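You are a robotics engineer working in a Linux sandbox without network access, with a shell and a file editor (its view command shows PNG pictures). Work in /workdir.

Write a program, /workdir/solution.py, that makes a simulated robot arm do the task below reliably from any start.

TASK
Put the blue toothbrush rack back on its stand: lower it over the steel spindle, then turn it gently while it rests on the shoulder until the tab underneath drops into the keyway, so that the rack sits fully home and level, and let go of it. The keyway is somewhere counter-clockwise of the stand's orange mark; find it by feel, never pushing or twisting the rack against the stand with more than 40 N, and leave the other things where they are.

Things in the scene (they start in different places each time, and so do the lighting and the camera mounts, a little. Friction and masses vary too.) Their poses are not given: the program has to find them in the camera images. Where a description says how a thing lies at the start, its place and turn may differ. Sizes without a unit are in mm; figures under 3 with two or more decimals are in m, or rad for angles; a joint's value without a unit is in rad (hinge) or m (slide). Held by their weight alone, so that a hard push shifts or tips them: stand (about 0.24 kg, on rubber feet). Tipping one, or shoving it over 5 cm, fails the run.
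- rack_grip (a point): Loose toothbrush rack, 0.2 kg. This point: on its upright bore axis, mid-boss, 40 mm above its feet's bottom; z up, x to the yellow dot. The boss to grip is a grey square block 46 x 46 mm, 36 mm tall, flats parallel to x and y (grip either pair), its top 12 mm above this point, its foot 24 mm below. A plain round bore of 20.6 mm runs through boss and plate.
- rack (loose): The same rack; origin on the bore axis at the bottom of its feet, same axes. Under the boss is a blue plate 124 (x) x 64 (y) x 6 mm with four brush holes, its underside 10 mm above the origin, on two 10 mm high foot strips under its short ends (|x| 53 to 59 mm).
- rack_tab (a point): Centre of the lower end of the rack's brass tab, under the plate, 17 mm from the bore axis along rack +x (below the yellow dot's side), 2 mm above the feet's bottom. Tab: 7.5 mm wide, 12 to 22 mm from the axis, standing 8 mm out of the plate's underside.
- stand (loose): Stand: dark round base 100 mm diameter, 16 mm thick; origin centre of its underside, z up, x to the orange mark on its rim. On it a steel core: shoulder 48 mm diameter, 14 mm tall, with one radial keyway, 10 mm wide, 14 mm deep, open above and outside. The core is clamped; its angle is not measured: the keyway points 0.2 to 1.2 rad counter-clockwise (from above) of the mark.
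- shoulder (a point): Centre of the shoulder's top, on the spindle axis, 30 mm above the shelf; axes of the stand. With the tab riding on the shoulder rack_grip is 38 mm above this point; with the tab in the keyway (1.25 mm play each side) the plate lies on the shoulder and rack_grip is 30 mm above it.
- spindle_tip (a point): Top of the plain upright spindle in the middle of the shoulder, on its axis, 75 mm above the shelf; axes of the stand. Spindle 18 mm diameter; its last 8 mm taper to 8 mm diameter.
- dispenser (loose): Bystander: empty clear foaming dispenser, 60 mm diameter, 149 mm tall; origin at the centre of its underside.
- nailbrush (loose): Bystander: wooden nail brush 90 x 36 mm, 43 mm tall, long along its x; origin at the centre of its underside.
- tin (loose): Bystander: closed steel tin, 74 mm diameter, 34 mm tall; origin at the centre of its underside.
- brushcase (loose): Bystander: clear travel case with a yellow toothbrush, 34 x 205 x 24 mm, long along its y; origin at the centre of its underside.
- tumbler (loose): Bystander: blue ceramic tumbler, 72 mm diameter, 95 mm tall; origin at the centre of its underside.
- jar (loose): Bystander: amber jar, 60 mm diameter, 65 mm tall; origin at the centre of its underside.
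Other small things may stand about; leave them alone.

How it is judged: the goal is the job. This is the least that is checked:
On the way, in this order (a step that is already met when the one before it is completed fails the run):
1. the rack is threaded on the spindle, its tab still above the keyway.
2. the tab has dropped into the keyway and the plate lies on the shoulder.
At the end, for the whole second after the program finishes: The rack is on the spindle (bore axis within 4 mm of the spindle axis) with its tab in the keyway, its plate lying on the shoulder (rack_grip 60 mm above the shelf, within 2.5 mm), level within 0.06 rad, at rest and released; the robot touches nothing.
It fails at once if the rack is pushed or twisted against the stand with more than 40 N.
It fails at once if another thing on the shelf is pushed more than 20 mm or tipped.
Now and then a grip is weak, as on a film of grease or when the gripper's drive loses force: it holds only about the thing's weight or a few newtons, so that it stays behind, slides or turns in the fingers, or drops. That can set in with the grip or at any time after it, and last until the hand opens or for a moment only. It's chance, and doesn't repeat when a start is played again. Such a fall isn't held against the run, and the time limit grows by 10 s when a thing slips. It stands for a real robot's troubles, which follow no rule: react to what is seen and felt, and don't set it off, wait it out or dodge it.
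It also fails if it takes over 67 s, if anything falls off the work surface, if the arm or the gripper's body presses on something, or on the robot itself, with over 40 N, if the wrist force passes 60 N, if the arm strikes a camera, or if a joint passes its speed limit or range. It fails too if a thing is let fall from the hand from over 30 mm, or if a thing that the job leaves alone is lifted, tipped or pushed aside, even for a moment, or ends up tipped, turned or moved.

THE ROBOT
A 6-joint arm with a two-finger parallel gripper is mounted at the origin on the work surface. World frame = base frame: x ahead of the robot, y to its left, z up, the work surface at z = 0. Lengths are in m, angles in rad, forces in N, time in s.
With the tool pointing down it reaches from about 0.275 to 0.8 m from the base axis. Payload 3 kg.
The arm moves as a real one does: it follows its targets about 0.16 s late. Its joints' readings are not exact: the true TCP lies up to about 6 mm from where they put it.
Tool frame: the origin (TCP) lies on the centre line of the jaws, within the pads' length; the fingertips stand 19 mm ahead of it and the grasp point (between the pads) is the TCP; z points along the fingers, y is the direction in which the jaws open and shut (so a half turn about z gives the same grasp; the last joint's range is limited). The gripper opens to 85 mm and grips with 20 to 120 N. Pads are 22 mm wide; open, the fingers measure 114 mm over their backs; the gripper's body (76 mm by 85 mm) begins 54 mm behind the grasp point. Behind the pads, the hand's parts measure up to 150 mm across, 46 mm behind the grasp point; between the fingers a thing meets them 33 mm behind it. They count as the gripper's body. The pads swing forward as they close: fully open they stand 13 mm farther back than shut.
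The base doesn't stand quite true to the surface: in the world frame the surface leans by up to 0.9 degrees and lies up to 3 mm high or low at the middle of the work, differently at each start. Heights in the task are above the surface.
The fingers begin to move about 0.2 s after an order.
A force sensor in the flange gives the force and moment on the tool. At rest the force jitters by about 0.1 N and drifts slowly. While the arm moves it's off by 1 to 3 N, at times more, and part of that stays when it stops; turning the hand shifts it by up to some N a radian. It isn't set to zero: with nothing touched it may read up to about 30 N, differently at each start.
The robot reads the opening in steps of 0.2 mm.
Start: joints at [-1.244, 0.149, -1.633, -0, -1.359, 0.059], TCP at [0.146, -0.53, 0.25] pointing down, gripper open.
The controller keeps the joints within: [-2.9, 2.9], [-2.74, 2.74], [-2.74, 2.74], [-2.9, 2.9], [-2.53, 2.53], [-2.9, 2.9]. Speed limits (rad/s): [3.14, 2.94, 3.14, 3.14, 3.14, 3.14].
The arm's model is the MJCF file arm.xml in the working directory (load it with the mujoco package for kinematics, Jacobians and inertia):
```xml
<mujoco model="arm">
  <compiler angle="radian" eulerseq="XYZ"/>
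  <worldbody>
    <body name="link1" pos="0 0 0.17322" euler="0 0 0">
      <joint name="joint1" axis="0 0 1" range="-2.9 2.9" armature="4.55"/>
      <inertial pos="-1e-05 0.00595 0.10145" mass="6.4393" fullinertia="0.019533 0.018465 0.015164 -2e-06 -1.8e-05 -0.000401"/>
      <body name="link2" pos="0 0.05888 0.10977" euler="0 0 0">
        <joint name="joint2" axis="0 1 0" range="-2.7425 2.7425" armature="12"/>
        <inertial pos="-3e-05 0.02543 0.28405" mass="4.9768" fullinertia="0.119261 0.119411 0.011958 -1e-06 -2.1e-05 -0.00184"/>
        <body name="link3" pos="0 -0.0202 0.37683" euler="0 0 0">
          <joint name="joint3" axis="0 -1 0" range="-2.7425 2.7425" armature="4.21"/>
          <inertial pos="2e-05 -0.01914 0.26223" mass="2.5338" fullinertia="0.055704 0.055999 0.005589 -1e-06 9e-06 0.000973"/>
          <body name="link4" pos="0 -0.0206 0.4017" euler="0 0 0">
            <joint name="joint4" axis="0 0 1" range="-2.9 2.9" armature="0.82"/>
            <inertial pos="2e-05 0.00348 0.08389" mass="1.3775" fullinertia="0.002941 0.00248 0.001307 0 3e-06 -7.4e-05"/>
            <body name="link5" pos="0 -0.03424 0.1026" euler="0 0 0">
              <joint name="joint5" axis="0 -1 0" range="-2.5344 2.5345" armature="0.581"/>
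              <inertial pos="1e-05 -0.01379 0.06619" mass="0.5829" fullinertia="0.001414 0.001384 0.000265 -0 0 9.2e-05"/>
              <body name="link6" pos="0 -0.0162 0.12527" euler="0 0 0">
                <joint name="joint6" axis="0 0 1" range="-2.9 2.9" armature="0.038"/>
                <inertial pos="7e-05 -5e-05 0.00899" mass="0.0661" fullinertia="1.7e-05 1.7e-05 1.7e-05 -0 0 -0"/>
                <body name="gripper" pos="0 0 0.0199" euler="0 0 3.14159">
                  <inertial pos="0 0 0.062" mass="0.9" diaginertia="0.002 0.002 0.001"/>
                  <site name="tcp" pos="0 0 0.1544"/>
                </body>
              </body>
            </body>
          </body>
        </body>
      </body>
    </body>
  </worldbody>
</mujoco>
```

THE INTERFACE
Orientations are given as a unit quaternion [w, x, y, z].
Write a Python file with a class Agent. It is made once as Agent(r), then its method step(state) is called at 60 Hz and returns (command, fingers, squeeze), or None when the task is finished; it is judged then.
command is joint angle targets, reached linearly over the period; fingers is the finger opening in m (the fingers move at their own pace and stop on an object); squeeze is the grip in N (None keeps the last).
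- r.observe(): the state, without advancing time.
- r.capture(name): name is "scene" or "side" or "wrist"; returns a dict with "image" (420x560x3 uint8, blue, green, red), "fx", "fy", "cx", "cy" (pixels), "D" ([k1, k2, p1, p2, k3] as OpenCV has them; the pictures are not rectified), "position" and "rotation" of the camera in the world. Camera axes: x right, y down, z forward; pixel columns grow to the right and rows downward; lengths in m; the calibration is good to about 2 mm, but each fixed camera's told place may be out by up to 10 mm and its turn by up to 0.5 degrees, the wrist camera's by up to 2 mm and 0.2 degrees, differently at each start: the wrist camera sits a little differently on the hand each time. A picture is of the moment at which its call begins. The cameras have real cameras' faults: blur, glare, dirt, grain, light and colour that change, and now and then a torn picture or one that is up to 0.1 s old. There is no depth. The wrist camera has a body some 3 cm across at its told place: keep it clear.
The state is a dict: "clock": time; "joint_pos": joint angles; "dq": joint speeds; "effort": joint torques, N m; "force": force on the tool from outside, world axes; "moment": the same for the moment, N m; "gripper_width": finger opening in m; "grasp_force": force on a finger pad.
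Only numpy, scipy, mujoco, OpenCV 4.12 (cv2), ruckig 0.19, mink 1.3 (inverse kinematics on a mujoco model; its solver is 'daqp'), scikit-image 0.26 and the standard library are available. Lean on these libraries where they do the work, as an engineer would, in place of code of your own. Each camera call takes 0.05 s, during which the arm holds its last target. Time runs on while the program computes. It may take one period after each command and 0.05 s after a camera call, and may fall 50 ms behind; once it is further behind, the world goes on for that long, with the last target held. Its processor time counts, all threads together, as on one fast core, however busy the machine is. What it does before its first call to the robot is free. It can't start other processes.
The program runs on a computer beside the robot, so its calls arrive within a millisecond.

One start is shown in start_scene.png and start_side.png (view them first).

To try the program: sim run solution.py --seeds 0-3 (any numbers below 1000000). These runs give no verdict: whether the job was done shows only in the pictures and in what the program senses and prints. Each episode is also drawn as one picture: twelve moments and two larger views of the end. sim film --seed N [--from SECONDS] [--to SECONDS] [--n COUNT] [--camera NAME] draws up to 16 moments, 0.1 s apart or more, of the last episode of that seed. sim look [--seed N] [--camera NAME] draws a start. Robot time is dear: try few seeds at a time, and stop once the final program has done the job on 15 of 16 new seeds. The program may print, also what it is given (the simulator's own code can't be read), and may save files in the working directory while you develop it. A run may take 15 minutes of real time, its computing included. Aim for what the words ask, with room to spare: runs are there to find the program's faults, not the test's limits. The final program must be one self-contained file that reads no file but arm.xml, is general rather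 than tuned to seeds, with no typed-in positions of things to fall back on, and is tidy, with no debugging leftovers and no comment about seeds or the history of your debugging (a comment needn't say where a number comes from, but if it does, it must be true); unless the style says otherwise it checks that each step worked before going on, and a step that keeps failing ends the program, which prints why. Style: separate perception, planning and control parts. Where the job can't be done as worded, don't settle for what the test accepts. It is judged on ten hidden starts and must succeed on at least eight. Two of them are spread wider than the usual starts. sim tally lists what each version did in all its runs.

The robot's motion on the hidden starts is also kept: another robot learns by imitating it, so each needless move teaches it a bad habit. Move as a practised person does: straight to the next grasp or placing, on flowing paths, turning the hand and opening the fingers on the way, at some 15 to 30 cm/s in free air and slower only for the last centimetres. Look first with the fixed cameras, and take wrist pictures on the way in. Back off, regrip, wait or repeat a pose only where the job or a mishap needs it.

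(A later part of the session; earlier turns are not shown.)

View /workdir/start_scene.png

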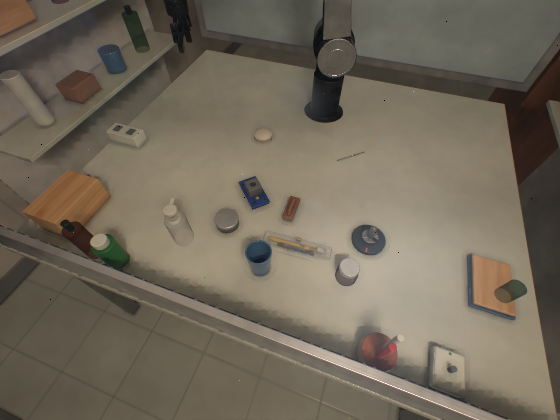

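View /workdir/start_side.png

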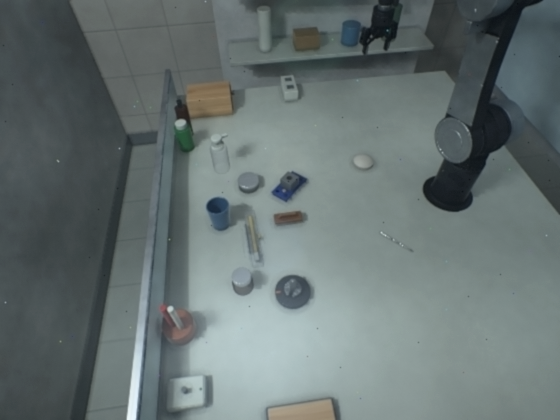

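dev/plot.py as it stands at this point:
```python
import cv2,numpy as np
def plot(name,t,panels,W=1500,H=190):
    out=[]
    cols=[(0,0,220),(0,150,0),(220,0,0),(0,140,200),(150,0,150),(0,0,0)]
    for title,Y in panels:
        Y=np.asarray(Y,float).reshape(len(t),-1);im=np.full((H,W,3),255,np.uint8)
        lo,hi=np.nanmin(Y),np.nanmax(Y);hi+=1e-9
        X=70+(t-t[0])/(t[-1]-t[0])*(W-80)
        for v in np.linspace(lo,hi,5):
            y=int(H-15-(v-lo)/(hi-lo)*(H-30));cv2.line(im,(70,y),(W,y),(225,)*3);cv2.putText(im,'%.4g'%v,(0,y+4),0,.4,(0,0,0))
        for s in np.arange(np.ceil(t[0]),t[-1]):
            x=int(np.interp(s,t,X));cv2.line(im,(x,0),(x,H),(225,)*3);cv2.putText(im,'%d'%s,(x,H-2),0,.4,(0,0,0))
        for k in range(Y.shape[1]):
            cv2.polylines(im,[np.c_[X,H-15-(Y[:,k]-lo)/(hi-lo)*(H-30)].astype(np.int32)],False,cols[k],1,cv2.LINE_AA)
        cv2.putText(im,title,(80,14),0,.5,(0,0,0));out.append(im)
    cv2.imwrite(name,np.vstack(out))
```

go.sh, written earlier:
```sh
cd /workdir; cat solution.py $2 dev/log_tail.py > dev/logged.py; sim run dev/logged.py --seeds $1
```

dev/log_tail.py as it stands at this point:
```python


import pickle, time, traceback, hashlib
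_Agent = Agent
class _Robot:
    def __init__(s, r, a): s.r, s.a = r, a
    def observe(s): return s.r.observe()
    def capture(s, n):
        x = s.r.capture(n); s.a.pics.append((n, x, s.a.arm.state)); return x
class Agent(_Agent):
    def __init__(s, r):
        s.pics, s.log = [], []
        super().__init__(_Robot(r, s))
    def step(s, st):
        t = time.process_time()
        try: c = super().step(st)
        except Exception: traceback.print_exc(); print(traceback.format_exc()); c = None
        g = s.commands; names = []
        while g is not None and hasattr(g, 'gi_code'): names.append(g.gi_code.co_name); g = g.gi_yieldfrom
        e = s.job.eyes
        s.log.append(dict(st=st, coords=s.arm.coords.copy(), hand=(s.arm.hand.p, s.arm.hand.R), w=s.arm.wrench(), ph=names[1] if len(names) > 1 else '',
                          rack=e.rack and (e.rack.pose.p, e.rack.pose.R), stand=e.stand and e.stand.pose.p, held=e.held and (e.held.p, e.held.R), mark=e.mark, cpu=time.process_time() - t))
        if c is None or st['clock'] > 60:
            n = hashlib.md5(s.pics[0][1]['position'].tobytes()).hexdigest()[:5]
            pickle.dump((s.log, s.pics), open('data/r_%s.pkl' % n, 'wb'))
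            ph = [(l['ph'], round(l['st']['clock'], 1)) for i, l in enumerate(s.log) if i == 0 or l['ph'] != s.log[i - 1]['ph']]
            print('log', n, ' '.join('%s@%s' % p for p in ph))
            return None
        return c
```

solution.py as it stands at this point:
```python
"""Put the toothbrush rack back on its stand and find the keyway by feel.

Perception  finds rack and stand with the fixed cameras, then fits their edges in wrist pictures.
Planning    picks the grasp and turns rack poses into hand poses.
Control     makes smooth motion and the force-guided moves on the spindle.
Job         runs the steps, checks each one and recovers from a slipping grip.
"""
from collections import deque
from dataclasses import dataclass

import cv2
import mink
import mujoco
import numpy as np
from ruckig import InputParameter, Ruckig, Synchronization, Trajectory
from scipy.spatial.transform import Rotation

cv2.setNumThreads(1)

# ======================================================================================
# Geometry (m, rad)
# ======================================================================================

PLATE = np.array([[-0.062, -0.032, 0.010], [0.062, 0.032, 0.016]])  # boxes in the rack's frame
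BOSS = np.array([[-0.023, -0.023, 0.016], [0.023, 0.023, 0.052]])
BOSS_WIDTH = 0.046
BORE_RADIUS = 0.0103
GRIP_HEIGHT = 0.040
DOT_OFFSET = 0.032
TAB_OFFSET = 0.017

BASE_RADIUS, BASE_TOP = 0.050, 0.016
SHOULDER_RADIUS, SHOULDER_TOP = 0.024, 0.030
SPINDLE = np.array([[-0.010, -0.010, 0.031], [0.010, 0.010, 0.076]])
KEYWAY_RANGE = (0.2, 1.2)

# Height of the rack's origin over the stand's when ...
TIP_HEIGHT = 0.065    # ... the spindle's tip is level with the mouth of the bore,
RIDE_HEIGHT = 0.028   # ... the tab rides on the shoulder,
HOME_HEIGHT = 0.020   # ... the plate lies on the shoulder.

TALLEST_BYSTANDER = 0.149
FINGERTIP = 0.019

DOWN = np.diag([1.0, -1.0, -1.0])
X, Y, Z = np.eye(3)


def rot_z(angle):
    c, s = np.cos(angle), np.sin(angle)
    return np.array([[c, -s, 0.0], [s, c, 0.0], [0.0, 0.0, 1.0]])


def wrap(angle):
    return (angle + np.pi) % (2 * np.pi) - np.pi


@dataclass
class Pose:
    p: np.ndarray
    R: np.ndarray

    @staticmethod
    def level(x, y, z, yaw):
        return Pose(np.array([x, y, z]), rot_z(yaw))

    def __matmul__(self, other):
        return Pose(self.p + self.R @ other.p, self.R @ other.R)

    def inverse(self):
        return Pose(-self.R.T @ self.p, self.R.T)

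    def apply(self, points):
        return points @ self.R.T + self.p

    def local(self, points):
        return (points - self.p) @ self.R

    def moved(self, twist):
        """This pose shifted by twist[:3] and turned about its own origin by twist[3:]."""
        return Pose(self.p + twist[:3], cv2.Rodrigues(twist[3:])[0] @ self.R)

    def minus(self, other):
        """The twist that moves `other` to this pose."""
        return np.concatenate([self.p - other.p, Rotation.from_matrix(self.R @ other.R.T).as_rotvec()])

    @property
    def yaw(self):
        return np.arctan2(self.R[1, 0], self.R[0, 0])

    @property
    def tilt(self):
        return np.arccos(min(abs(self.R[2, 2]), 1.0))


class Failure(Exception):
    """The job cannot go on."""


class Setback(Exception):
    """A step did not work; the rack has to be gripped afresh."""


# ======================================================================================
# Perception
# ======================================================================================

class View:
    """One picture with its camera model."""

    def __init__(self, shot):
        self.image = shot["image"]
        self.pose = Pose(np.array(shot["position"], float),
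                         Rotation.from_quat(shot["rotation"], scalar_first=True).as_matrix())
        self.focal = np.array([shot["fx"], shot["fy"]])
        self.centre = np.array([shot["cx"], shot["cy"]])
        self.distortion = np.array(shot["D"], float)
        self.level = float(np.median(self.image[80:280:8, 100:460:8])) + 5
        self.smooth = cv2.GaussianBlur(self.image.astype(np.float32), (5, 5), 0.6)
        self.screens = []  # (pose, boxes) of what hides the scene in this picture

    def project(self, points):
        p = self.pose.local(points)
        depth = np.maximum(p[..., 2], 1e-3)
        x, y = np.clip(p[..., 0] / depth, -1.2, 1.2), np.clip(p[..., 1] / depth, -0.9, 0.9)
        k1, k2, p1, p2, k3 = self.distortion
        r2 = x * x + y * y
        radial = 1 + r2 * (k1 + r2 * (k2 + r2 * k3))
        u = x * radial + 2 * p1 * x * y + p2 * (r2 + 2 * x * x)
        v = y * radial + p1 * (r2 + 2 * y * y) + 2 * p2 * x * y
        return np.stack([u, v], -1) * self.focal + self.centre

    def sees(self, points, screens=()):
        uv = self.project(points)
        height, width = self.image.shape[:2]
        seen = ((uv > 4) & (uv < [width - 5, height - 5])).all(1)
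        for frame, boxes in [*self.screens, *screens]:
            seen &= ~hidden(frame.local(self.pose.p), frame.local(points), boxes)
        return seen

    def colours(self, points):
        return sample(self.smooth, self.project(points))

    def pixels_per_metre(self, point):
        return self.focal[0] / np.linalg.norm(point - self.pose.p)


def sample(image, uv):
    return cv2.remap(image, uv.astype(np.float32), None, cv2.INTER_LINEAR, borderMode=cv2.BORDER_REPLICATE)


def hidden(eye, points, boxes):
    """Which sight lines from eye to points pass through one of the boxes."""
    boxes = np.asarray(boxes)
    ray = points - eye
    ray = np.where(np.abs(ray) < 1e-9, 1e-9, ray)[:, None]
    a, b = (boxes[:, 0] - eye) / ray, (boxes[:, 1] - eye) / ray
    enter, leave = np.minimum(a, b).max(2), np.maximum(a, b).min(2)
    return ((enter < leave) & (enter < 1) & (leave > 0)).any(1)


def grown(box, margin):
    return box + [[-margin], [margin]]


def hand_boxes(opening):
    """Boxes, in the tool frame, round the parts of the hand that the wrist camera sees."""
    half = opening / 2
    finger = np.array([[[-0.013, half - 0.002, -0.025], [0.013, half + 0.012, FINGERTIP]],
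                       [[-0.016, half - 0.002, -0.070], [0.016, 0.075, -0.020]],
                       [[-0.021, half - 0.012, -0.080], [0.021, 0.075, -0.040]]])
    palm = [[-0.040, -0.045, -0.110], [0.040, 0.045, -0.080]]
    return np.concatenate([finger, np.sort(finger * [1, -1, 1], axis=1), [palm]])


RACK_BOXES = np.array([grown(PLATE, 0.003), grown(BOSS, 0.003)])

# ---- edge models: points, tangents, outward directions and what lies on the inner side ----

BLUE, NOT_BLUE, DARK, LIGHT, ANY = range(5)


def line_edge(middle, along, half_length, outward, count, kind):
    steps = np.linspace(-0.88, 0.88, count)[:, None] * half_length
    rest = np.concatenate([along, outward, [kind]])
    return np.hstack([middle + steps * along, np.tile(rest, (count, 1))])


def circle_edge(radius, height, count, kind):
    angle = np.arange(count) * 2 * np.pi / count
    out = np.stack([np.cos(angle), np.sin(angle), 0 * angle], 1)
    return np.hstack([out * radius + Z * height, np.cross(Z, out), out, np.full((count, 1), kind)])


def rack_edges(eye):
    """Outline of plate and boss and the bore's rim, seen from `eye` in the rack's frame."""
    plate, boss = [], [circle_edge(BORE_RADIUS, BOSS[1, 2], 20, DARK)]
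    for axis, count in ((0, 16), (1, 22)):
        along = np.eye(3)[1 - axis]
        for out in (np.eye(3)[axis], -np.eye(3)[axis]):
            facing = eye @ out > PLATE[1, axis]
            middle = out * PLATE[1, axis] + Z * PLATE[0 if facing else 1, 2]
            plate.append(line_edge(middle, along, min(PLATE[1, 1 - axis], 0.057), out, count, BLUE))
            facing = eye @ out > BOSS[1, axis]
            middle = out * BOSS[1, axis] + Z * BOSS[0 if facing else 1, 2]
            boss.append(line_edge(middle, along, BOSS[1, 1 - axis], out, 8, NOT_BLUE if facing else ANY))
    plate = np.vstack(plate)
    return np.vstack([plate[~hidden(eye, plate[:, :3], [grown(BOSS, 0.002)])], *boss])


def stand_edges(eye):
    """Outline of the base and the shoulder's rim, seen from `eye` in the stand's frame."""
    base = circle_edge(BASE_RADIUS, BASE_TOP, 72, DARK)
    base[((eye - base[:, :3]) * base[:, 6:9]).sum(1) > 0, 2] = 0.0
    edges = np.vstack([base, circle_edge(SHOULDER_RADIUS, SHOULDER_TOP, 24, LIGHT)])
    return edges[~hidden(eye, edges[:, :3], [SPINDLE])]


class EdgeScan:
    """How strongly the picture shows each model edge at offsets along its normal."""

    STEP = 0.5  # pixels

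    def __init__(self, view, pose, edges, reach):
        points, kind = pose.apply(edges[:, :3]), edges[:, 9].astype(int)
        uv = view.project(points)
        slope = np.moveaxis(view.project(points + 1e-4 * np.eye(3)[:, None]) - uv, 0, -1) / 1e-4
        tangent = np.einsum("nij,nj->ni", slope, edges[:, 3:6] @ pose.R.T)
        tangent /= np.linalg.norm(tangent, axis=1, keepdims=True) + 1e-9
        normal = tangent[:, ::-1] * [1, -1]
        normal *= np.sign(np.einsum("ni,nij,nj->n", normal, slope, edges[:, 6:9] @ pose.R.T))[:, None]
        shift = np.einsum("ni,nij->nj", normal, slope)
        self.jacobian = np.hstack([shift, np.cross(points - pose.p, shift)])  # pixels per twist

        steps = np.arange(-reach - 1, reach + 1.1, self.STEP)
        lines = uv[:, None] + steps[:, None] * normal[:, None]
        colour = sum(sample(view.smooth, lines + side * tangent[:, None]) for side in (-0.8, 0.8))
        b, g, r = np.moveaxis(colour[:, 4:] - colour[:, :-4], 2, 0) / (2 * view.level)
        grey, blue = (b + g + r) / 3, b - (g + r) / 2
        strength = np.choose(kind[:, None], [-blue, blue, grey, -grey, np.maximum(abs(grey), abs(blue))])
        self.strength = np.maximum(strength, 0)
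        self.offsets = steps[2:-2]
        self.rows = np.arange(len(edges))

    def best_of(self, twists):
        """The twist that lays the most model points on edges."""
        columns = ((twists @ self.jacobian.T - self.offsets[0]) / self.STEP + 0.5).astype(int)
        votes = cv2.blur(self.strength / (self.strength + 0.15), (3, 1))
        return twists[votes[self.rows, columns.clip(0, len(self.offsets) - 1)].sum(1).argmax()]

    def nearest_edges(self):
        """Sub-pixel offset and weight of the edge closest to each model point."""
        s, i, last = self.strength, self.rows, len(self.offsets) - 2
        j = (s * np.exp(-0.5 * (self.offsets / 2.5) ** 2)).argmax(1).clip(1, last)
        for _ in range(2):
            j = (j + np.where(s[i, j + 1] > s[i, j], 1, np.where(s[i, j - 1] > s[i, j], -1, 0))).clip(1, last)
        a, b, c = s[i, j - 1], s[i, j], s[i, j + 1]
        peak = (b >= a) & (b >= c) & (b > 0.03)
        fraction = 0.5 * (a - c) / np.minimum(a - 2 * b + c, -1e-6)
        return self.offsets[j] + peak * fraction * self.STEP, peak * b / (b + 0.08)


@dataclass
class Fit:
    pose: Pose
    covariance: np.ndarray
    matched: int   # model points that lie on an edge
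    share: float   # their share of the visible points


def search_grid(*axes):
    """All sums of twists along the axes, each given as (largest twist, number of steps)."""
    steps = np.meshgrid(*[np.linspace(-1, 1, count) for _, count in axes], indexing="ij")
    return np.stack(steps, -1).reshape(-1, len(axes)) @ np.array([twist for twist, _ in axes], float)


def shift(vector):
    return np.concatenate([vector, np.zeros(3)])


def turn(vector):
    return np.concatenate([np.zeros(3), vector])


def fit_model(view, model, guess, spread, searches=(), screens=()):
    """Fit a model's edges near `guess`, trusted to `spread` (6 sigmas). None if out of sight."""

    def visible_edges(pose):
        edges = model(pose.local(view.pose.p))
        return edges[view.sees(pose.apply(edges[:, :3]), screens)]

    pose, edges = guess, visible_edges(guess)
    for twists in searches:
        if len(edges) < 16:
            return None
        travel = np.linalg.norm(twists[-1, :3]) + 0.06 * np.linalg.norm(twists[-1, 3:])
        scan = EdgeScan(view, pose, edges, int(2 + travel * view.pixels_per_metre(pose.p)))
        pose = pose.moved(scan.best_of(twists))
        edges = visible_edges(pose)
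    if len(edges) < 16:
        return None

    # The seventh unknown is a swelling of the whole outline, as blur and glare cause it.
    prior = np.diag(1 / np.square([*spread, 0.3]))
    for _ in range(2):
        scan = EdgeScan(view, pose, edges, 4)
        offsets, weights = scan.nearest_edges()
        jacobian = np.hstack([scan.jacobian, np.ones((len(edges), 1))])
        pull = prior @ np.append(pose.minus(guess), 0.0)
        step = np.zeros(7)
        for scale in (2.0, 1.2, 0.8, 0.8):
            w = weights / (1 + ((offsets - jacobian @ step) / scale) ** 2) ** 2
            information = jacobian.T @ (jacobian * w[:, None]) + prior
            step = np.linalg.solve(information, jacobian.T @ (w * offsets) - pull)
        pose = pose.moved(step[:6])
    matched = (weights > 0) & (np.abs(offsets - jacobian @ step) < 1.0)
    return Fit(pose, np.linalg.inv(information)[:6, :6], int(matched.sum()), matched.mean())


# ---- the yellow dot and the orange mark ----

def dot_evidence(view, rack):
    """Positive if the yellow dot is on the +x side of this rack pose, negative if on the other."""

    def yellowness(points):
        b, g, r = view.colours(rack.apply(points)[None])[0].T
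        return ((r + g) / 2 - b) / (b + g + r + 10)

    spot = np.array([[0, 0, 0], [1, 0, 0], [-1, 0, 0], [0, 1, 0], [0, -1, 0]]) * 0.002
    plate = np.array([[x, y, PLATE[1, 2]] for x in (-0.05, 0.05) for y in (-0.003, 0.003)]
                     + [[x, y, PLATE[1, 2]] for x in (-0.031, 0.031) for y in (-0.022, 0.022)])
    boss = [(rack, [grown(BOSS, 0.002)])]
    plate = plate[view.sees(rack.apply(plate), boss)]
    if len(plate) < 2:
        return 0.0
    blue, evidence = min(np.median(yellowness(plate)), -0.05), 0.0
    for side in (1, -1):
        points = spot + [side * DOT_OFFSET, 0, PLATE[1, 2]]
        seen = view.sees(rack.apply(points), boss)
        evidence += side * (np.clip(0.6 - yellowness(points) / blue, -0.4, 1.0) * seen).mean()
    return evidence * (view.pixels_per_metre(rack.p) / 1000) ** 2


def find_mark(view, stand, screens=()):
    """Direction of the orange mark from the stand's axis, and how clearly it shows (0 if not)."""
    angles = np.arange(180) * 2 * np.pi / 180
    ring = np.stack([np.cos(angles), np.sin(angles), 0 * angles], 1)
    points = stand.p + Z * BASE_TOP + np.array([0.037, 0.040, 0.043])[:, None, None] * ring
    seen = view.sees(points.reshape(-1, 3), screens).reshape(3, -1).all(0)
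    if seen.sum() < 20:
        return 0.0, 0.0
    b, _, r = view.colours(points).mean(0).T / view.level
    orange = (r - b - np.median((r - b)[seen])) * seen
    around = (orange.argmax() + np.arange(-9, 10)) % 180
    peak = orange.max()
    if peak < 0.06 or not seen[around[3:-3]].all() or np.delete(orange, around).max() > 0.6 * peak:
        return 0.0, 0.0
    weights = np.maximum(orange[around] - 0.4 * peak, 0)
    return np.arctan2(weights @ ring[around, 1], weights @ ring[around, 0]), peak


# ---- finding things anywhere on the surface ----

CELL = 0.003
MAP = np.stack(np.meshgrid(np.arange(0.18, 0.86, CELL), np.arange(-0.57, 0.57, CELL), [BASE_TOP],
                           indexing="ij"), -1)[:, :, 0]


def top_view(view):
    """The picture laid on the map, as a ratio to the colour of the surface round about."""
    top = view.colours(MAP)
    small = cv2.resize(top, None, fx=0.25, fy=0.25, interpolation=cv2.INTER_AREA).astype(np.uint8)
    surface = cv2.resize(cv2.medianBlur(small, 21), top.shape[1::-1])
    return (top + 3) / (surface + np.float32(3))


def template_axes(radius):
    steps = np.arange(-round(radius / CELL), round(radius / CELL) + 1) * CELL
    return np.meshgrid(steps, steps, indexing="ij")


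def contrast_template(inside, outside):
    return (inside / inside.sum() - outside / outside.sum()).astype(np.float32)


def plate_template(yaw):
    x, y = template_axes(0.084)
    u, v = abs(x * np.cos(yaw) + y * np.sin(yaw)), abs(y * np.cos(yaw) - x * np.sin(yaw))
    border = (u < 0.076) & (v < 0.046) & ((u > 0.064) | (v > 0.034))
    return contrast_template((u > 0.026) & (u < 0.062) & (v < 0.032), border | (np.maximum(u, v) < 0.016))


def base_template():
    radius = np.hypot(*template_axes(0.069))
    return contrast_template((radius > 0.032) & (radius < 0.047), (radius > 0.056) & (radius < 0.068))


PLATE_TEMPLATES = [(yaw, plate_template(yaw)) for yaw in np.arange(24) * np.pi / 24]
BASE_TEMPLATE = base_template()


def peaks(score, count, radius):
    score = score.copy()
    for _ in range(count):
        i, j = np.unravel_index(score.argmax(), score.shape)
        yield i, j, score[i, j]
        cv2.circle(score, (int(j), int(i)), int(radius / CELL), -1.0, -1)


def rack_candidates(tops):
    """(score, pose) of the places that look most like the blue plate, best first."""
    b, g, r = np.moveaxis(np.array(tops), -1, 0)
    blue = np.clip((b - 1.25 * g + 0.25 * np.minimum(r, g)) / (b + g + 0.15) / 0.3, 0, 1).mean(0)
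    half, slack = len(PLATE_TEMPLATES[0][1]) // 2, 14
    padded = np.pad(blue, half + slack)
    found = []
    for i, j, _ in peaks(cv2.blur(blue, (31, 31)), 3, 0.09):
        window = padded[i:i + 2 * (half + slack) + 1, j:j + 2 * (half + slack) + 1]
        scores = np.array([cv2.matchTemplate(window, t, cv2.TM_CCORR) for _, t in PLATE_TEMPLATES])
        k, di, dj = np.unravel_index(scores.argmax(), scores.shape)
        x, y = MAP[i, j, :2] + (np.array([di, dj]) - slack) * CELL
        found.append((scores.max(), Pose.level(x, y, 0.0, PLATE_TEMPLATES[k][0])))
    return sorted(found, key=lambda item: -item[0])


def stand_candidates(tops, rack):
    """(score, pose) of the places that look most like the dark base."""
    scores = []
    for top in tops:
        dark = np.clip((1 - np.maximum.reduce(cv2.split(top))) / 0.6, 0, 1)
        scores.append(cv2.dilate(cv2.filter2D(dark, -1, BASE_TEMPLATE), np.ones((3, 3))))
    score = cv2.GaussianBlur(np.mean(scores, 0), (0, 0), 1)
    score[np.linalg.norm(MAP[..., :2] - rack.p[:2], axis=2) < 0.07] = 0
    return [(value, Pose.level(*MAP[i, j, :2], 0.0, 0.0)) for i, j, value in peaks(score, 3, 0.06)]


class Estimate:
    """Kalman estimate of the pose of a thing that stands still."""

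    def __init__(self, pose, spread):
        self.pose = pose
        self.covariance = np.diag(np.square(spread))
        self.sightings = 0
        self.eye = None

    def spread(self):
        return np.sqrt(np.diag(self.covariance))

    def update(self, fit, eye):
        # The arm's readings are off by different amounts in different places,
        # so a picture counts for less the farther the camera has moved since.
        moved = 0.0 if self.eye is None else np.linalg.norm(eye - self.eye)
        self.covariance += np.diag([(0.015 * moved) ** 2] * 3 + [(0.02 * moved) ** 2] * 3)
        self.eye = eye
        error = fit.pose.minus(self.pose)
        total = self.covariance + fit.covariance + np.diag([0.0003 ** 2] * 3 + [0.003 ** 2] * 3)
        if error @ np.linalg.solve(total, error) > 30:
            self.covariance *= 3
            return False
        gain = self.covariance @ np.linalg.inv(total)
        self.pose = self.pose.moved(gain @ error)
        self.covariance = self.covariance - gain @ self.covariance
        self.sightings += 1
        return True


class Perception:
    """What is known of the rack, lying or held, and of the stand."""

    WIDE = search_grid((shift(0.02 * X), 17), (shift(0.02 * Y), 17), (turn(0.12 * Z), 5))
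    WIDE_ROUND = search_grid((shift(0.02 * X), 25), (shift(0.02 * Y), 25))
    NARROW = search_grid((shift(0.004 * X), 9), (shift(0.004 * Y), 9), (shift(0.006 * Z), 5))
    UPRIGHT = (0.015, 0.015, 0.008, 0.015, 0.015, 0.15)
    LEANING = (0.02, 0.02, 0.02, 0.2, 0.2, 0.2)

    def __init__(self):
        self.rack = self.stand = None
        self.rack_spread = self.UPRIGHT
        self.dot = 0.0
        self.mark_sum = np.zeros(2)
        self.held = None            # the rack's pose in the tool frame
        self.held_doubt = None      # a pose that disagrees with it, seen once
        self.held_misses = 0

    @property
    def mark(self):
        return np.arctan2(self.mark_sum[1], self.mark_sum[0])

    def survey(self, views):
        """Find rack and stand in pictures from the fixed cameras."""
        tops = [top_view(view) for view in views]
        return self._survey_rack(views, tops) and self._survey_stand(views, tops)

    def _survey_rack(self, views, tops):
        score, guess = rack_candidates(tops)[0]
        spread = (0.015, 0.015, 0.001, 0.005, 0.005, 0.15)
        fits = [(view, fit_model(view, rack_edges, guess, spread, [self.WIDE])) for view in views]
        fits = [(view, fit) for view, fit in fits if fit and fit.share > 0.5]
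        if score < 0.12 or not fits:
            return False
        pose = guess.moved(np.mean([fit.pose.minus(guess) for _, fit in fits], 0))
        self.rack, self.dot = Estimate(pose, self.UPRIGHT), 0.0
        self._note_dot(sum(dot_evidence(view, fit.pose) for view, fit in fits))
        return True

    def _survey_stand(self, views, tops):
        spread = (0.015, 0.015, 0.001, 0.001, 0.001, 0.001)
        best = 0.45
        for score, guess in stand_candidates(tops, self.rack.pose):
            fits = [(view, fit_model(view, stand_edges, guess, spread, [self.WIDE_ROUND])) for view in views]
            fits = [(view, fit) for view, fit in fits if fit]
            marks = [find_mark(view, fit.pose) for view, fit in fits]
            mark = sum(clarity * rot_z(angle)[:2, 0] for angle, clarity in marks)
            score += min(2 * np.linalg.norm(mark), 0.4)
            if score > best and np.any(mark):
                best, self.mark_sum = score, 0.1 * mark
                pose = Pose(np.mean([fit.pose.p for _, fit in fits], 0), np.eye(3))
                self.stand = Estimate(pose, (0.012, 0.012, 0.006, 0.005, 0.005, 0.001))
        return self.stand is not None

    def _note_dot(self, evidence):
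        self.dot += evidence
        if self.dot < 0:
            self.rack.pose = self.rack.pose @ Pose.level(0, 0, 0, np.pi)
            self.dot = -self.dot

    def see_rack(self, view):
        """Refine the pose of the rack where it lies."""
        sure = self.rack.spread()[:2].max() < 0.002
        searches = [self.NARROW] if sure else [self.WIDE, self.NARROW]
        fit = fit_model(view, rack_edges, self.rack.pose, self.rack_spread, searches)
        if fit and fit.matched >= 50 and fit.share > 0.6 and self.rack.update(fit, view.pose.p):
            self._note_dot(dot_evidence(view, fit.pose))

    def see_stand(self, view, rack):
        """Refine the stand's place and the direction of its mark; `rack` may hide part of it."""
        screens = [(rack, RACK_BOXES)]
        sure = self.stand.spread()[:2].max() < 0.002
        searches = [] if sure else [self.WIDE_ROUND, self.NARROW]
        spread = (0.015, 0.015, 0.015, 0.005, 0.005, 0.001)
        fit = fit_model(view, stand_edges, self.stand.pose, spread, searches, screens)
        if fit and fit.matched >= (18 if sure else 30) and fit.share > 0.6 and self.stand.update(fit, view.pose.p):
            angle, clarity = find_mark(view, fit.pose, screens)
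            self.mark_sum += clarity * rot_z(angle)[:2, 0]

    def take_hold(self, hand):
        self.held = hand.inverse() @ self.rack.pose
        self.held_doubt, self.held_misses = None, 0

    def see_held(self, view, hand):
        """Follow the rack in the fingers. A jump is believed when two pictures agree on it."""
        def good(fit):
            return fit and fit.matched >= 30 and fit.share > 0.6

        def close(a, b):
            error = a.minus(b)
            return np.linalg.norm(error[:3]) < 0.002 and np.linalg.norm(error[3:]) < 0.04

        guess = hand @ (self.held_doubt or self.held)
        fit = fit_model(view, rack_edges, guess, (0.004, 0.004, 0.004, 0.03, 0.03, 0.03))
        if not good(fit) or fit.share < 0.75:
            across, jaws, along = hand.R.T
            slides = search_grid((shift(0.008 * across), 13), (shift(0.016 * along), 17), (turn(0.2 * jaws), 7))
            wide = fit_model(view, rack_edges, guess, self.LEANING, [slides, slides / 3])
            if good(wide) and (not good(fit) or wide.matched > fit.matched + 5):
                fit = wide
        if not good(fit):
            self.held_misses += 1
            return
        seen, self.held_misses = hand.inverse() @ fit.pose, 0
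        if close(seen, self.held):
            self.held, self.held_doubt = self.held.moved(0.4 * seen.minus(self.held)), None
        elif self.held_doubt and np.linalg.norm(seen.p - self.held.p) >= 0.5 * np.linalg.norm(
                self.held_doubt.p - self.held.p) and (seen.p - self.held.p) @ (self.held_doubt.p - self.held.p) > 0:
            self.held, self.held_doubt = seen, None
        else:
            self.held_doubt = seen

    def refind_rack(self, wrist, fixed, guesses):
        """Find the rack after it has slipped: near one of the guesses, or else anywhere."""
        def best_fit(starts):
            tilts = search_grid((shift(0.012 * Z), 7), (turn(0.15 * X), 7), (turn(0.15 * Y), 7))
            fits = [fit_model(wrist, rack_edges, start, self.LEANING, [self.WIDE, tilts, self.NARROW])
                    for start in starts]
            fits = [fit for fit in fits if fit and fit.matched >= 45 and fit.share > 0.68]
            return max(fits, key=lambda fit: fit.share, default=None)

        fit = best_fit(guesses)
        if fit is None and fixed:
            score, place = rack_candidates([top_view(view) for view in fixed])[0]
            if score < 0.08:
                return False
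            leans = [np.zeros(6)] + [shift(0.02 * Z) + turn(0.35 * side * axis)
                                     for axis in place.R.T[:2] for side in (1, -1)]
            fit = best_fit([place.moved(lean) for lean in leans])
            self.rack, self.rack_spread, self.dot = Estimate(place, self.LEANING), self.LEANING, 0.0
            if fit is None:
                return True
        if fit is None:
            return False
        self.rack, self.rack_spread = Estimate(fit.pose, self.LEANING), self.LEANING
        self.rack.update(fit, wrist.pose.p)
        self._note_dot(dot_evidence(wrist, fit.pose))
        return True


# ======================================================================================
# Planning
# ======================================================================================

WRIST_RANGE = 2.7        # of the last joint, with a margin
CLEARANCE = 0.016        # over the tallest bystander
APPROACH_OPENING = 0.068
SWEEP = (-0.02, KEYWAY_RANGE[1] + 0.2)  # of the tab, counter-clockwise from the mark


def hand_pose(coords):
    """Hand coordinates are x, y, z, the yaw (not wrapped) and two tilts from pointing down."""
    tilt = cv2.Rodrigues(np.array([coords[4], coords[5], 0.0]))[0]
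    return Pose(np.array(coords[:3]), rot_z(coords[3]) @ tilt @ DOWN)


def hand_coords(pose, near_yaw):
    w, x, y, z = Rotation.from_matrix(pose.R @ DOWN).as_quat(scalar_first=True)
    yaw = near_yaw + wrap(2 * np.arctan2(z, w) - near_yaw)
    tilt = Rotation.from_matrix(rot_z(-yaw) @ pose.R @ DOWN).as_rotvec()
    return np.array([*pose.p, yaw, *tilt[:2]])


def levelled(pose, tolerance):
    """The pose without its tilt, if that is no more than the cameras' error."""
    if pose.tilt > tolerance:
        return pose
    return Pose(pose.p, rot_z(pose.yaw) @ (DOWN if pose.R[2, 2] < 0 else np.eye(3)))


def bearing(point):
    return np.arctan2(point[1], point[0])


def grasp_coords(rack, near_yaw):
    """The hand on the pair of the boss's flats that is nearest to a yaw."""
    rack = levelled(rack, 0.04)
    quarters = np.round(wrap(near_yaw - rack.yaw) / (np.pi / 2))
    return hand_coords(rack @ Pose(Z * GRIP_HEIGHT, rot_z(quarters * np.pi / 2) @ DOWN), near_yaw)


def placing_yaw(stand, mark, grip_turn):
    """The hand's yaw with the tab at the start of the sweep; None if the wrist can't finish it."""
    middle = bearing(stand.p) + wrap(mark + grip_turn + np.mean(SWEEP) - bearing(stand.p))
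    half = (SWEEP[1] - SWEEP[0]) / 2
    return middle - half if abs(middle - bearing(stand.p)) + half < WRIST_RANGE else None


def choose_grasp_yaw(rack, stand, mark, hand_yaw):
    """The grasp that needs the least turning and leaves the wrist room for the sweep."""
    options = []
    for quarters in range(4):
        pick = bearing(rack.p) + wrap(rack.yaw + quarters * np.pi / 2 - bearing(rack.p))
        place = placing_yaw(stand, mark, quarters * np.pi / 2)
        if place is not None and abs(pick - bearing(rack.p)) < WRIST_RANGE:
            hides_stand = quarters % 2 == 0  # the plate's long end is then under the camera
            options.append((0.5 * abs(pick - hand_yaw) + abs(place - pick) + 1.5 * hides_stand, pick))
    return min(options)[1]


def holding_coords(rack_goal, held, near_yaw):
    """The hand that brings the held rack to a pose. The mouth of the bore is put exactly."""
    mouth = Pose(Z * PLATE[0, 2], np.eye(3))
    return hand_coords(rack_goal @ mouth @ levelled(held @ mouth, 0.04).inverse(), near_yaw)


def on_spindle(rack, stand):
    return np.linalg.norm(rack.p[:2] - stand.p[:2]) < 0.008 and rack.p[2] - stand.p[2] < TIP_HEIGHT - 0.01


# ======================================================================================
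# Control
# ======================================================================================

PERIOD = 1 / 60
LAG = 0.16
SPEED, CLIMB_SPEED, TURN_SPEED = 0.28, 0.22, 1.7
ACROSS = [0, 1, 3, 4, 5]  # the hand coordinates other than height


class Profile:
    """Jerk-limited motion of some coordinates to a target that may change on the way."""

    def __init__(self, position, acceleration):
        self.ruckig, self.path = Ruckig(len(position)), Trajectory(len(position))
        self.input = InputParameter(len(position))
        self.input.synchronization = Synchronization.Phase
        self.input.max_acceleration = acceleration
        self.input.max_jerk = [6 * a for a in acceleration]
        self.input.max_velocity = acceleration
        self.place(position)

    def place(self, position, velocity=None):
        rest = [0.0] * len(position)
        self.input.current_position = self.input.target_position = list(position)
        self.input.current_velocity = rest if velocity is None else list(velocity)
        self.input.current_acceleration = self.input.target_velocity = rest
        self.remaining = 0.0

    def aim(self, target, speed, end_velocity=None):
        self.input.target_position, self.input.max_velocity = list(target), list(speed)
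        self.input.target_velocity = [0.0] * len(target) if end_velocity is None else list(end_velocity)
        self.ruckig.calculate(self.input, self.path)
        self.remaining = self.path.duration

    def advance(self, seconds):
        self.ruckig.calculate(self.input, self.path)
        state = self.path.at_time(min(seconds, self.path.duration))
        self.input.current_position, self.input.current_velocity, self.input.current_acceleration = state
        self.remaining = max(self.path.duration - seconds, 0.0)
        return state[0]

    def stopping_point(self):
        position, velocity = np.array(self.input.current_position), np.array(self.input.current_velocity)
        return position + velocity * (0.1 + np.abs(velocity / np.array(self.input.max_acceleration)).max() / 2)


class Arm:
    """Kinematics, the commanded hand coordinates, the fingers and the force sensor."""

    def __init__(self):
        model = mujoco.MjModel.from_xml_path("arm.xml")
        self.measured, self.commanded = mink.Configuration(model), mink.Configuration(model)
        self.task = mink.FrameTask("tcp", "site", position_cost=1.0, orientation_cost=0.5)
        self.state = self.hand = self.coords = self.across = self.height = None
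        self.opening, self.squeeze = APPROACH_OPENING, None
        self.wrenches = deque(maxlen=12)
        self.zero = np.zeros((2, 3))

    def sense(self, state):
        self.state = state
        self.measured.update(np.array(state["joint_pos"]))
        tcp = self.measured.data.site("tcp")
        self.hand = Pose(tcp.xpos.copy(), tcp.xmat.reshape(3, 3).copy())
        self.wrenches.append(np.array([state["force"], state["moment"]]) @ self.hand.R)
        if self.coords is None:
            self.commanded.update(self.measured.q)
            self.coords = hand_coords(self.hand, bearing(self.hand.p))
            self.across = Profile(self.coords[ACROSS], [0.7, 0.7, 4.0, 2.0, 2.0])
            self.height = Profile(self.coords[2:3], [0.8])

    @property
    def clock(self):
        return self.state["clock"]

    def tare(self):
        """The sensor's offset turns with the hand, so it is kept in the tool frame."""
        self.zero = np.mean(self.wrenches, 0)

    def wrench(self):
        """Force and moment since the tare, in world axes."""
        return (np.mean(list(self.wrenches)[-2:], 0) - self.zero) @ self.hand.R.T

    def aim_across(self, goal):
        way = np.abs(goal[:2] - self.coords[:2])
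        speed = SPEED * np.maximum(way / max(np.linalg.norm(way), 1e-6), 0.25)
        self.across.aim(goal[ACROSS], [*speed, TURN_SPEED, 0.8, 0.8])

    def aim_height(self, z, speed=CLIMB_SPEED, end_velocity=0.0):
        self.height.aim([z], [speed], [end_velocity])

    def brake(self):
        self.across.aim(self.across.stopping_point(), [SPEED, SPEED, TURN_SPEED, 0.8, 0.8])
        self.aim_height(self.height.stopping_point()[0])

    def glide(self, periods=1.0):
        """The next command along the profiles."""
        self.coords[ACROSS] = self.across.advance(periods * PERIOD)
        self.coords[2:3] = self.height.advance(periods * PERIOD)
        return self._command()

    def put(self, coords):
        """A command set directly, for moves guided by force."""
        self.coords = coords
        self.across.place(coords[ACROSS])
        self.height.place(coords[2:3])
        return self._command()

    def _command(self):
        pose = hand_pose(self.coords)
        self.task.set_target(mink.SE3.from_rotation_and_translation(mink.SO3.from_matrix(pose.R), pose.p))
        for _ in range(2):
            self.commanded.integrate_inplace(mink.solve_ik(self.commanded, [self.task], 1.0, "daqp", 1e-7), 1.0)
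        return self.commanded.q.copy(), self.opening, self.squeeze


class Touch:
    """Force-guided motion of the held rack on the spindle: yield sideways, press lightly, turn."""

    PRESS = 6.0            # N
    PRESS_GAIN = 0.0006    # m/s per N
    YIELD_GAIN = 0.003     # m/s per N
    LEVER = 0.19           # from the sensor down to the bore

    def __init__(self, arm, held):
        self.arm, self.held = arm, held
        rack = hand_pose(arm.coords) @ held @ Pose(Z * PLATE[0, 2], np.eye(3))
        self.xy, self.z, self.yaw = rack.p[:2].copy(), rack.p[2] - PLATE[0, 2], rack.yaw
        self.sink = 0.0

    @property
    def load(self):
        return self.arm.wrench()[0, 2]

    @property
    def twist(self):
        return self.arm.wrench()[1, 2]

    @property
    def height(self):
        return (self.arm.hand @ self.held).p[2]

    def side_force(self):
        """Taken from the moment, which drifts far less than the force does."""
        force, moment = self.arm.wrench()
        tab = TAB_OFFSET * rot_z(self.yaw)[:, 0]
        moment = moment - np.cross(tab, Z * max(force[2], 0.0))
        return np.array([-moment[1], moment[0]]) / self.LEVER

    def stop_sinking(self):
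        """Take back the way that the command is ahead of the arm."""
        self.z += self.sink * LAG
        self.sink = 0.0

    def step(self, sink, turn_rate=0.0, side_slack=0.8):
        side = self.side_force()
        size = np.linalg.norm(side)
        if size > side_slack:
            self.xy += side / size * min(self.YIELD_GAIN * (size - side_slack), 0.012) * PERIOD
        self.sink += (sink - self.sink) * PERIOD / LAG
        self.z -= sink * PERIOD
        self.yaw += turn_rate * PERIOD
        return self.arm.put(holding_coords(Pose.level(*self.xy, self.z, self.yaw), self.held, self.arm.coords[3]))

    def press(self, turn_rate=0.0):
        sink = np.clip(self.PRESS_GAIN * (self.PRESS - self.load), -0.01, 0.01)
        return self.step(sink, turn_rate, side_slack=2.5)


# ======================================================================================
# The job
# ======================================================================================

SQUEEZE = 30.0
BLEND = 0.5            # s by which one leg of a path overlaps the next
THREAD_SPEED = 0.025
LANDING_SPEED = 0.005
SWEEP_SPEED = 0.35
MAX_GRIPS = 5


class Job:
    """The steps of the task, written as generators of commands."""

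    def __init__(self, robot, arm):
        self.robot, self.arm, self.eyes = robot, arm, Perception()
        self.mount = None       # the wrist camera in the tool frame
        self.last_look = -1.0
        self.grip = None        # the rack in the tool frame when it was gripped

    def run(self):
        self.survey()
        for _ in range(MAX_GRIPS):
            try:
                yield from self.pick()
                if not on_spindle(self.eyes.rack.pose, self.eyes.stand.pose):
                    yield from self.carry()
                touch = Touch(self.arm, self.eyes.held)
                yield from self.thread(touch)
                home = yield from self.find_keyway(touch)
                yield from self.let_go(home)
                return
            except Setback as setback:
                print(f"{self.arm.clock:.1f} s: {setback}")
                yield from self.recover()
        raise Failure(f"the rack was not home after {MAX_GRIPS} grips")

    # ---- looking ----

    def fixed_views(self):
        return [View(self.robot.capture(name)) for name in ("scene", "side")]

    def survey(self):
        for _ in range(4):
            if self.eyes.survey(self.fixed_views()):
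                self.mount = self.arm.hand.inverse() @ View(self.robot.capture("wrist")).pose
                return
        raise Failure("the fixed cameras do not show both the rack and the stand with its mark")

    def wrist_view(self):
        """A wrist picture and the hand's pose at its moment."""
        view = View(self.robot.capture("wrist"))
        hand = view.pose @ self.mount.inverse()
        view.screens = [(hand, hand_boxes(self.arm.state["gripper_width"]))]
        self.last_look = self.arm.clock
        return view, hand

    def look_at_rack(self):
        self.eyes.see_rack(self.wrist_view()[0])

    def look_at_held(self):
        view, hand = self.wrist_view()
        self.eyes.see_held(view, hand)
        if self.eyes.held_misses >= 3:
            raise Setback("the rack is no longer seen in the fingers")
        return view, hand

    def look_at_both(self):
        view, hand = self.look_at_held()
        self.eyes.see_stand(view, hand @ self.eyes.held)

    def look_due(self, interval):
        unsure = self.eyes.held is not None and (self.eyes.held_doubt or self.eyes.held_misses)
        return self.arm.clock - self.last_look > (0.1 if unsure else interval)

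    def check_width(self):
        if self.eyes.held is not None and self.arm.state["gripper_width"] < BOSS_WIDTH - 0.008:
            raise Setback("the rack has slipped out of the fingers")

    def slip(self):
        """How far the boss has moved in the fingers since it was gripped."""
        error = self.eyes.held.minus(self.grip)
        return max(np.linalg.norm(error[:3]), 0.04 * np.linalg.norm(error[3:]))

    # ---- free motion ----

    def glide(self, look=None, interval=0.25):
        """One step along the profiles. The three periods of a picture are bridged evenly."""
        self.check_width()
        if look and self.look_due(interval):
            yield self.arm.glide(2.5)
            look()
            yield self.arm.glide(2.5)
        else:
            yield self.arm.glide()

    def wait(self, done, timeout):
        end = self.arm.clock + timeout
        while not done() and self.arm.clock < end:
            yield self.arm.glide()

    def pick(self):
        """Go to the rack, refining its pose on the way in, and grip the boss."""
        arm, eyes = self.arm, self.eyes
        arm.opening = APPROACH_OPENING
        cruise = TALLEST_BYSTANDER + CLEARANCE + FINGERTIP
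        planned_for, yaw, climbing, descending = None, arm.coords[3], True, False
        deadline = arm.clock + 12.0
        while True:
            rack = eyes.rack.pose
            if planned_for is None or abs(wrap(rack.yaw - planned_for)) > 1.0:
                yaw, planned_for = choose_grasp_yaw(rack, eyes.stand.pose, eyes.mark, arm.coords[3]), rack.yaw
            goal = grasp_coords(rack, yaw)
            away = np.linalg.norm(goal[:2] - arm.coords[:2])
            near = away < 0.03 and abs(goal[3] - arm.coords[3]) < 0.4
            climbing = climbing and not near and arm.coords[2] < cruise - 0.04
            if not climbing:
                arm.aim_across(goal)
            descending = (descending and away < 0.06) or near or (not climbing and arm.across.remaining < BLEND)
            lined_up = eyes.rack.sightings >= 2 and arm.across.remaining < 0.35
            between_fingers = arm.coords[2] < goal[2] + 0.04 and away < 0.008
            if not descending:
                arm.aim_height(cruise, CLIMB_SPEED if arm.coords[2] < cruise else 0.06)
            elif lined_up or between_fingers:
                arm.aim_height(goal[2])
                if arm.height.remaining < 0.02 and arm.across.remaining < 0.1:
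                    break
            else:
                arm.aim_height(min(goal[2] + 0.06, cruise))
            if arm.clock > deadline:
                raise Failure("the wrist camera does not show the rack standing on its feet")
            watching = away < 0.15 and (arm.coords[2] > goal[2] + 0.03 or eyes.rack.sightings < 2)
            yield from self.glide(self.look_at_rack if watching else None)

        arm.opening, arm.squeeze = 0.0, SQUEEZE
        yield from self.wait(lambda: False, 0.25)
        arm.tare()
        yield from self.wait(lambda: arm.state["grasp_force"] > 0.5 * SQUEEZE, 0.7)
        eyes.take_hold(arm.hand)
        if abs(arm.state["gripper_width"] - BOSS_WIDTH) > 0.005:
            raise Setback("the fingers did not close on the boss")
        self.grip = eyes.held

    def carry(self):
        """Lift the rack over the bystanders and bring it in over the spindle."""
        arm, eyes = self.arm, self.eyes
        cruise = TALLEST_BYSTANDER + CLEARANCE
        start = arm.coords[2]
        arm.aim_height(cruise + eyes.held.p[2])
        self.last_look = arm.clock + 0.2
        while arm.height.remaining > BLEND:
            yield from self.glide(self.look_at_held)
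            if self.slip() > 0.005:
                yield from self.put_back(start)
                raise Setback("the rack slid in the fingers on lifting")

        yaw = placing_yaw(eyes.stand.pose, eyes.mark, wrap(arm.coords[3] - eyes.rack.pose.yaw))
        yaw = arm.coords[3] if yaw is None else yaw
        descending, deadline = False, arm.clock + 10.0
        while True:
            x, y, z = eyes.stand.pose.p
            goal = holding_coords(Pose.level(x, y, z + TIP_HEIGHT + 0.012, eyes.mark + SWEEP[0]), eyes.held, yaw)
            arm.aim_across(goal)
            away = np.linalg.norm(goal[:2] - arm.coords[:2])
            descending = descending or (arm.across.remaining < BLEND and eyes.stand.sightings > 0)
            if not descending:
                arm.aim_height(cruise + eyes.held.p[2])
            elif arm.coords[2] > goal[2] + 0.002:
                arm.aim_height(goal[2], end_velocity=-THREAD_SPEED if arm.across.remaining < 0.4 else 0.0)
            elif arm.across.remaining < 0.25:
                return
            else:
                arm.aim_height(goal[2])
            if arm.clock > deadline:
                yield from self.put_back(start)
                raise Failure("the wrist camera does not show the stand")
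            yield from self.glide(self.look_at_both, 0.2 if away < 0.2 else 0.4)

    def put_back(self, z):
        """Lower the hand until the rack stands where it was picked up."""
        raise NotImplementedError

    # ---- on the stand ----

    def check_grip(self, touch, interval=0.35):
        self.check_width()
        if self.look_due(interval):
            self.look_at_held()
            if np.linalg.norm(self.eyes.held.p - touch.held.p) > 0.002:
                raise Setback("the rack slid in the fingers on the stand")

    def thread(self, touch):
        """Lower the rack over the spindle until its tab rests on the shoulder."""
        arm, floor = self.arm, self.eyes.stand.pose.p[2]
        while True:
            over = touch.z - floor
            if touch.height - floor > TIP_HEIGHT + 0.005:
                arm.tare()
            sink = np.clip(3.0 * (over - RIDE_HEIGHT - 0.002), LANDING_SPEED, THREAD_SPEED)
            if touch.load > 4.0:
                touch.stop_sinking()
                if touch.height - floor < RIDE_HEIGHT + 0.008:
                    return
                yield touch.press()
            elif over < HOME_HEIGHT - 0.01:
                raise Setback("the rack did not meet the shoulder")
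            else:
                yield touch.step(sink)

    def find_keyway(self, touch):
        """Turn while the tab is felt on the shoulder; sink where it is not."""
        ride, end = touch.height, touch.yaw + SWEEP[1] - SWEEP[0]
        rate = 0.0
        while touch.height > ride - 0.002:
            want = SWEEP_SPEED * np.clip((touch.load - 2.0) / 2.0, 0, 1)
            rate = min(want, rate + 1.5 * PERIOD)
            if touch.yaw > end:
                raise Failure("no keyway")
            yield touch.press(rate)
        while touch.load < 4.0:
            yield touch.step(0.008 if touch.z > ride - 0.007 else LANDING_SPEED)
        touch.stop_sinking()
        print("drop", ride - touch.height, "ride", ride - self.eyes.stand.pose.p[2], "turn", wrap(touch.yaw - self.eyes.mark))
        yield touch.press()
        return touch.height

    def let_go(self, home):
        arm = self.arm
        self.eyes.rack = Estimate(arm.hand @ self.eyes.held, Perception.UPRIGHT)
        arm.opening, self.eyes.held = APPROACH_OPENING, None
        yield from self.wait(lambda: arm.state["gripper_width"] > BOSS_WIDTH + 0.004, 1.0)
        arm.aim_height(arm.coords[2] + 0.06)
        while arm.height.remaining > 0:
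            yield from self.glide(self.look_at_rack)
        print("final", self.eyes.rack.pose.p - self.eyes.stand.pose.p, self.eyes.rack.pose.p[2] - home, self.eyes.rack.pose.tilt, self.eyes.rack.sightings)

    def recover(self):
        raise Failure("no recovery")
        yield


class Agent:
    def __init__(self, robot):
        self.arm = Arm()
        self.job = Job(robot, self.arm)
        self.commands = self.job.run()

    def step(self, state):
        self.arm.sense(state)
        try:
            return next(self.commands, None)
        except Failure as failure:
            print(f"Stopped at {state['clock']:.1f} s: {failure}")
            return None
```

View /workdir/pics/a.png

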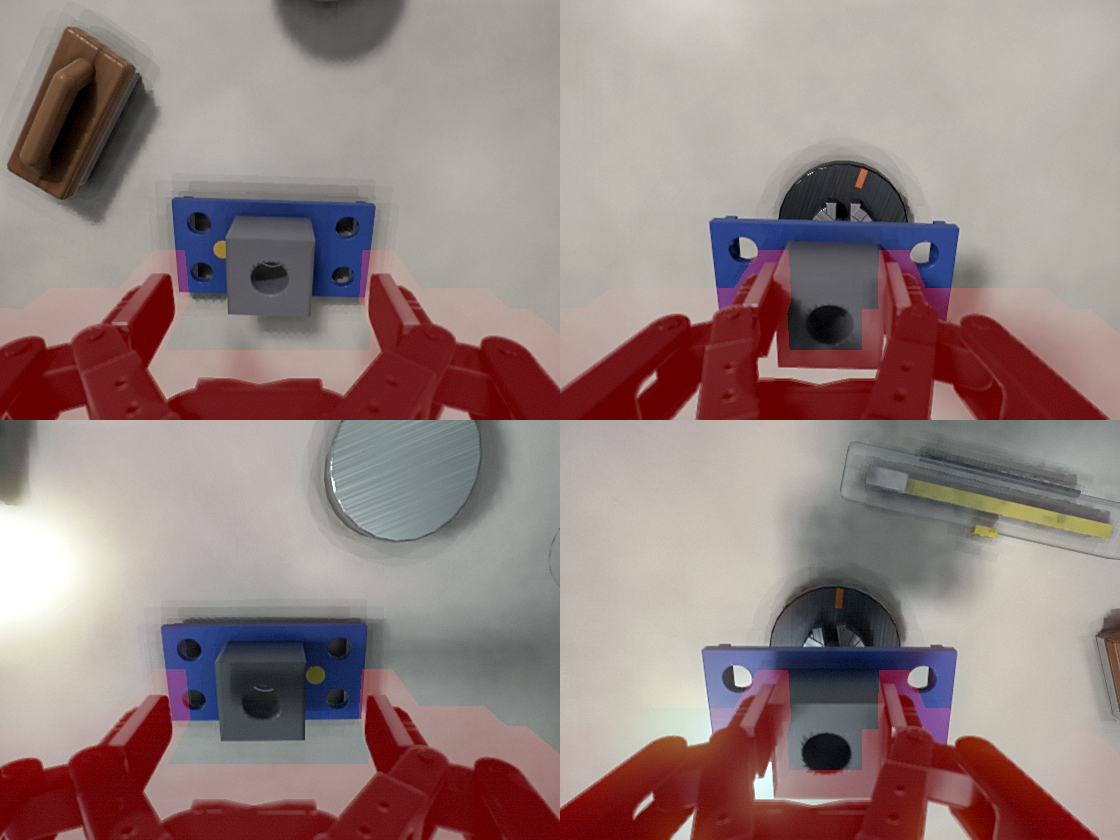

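```bash
cd /workdir; python - <<'E'
s=open('solution.py').read()
a=s.index("    finger = np.array([[[-0.013");b=s.index("    return np.concatenate([finger")
s=s[:a]+'''    finger = np.array([[[-0.012, half - 0.001, -0.025], [0.012, half + 0.010, 0.014]],
                       [[-0.012, half, -0.050], [0.012, 0.075, -0.022]],
                       [[-0.020, half - 0.003, -0.060], [0.020, 0.075, -0.042]]])
    palm = [[-0.038, -0.045, -0.110], [0.038, 0.045, -0.084]]
'''+s[b:]
open('solution.py','w').write(s)
E
cat > dev/show.py <<'E'
import sys,pickle,numpy as np
from plot import plot
log,pics=pickle.load(open('data/r_%s.pkl'%sys.argv[1],'rb'))
if len(sys.argv)>2: log=[l for l in log if float(sys.argv[2])<=l['st']['clock']<=float(sys.argv[3])]
t=np.array([l['st']['clock'] for l in log]);C=np.array([l['coords'] for l in log]);P=np.array([l['hand'][0] for l in log]);W=np.array([l['w'] for l in log])
yaw=np.unwrap([np.arctan2(l['hand'][1][1,0],l['hand'][1][0,0]) for l in log])
plot('pics/%s.png'%(sys.argv[4] if len(sys.argv)>4 else 'a'),t,[('z meas,cmd',np.c_[P[:,2],C[:,2]]*1e3),('xy meas, cmd',(np.c_[P[:,:2],C[:,:2]]-np.r_[C[-1,:2],C[-1,:2]])*1e3),('vel',np.gradient(P,t,axis=0)),('yaw',yaw),('F',W[:,0]),('M',W[:,1]),('w',[l['st']['gripper_width'] for l in log]),('cpu',[l['cpu'] for l in log])],H=170)
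E
bash dev/go.sh 0-3
```

```text
seed 0: ran (20.65 s)
  peaks (forces smoothed over 0.04 s; joint_speed as a share of its limit): {'wrist_N': 17.4, 'joint_speed': 0.73}
  printed:
    drop 0.007599305754581703 ride 0.03432813541800177 turn 1.1738787928030323
    final [ 0.00220118 -0.00411403  0.0261369 ] -0.00059099131387624 0.012282697242183165 3
    log 6dbec pick@0.0 carry@4.5 thread@7.3 find_keyway@9.3 let_go@18.4 @19.4
seed 1: ran (14.98 s)
  peaks (forces smoothed over 0.04 s; joint_speed as a share of its limit): {'wrist_N': 14.58, 'joint_speed': 0.34}
  printed:
    drop 0.0074837807252971025 ride 0.03075432697757703 turn 0.2674213978627158
    final [ 0.00050716 -0.00183836  0.02285856] -0.0004093687900781247 0.01901565623908848 3
    log b301a pick@0.0 carry@3.5 thread@7.4 find_keyway@9.9 let_go@12.7 @13.7
seed 2: ran (18.1 s)
  peaks (forces smoothed over 0.04 s; joint_speed as a share of its limit): {'wrist_N': 18.72, 'joint_speed': 0.32}
  printed:
    drop 0.0077349939557003825 ride 0.03250076681653089 turn 0.8646946292967463
    final [-0.00339144 -0.00447478  0.02429016] -0.0004510935792135691 0.004889512898828295 3
    log 6806f pick@0.0 carry@4.8 thread@8.1 find_keyway@10.2 let_go@15.8 @16.8
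seed 3: ran (13.72 s)
  peaks (forces smoothed over 0.04 s; joint_speed as a share of its limit): {'wrist_N': 16.34, 'joint_speed': 0.78}
  printed:
    drop 0.007710580160615328 ride 0.030238684092420177 turn 0.17715176955884404
    final [-2.88188750e-03  6.56049479e-05  2.21443066e-02] -0.00034174910741237297 0.014784990554486864 3
    log aad7c pick@0.0 carry@3.4 thread@6.5 find_keyway@9.1 let_go@11.4 @12.4
seed 0 drawn, picture: /workdir/pics/film_16_0.png
seed 1 drawn, picture: /workdir/pics/film_16_1.png
seed 2 drawn, picture: /workdir/pics/film_16_2.png
seed 3 drawn, picture: /workdir/pics/film_16_3.png
4 run
```

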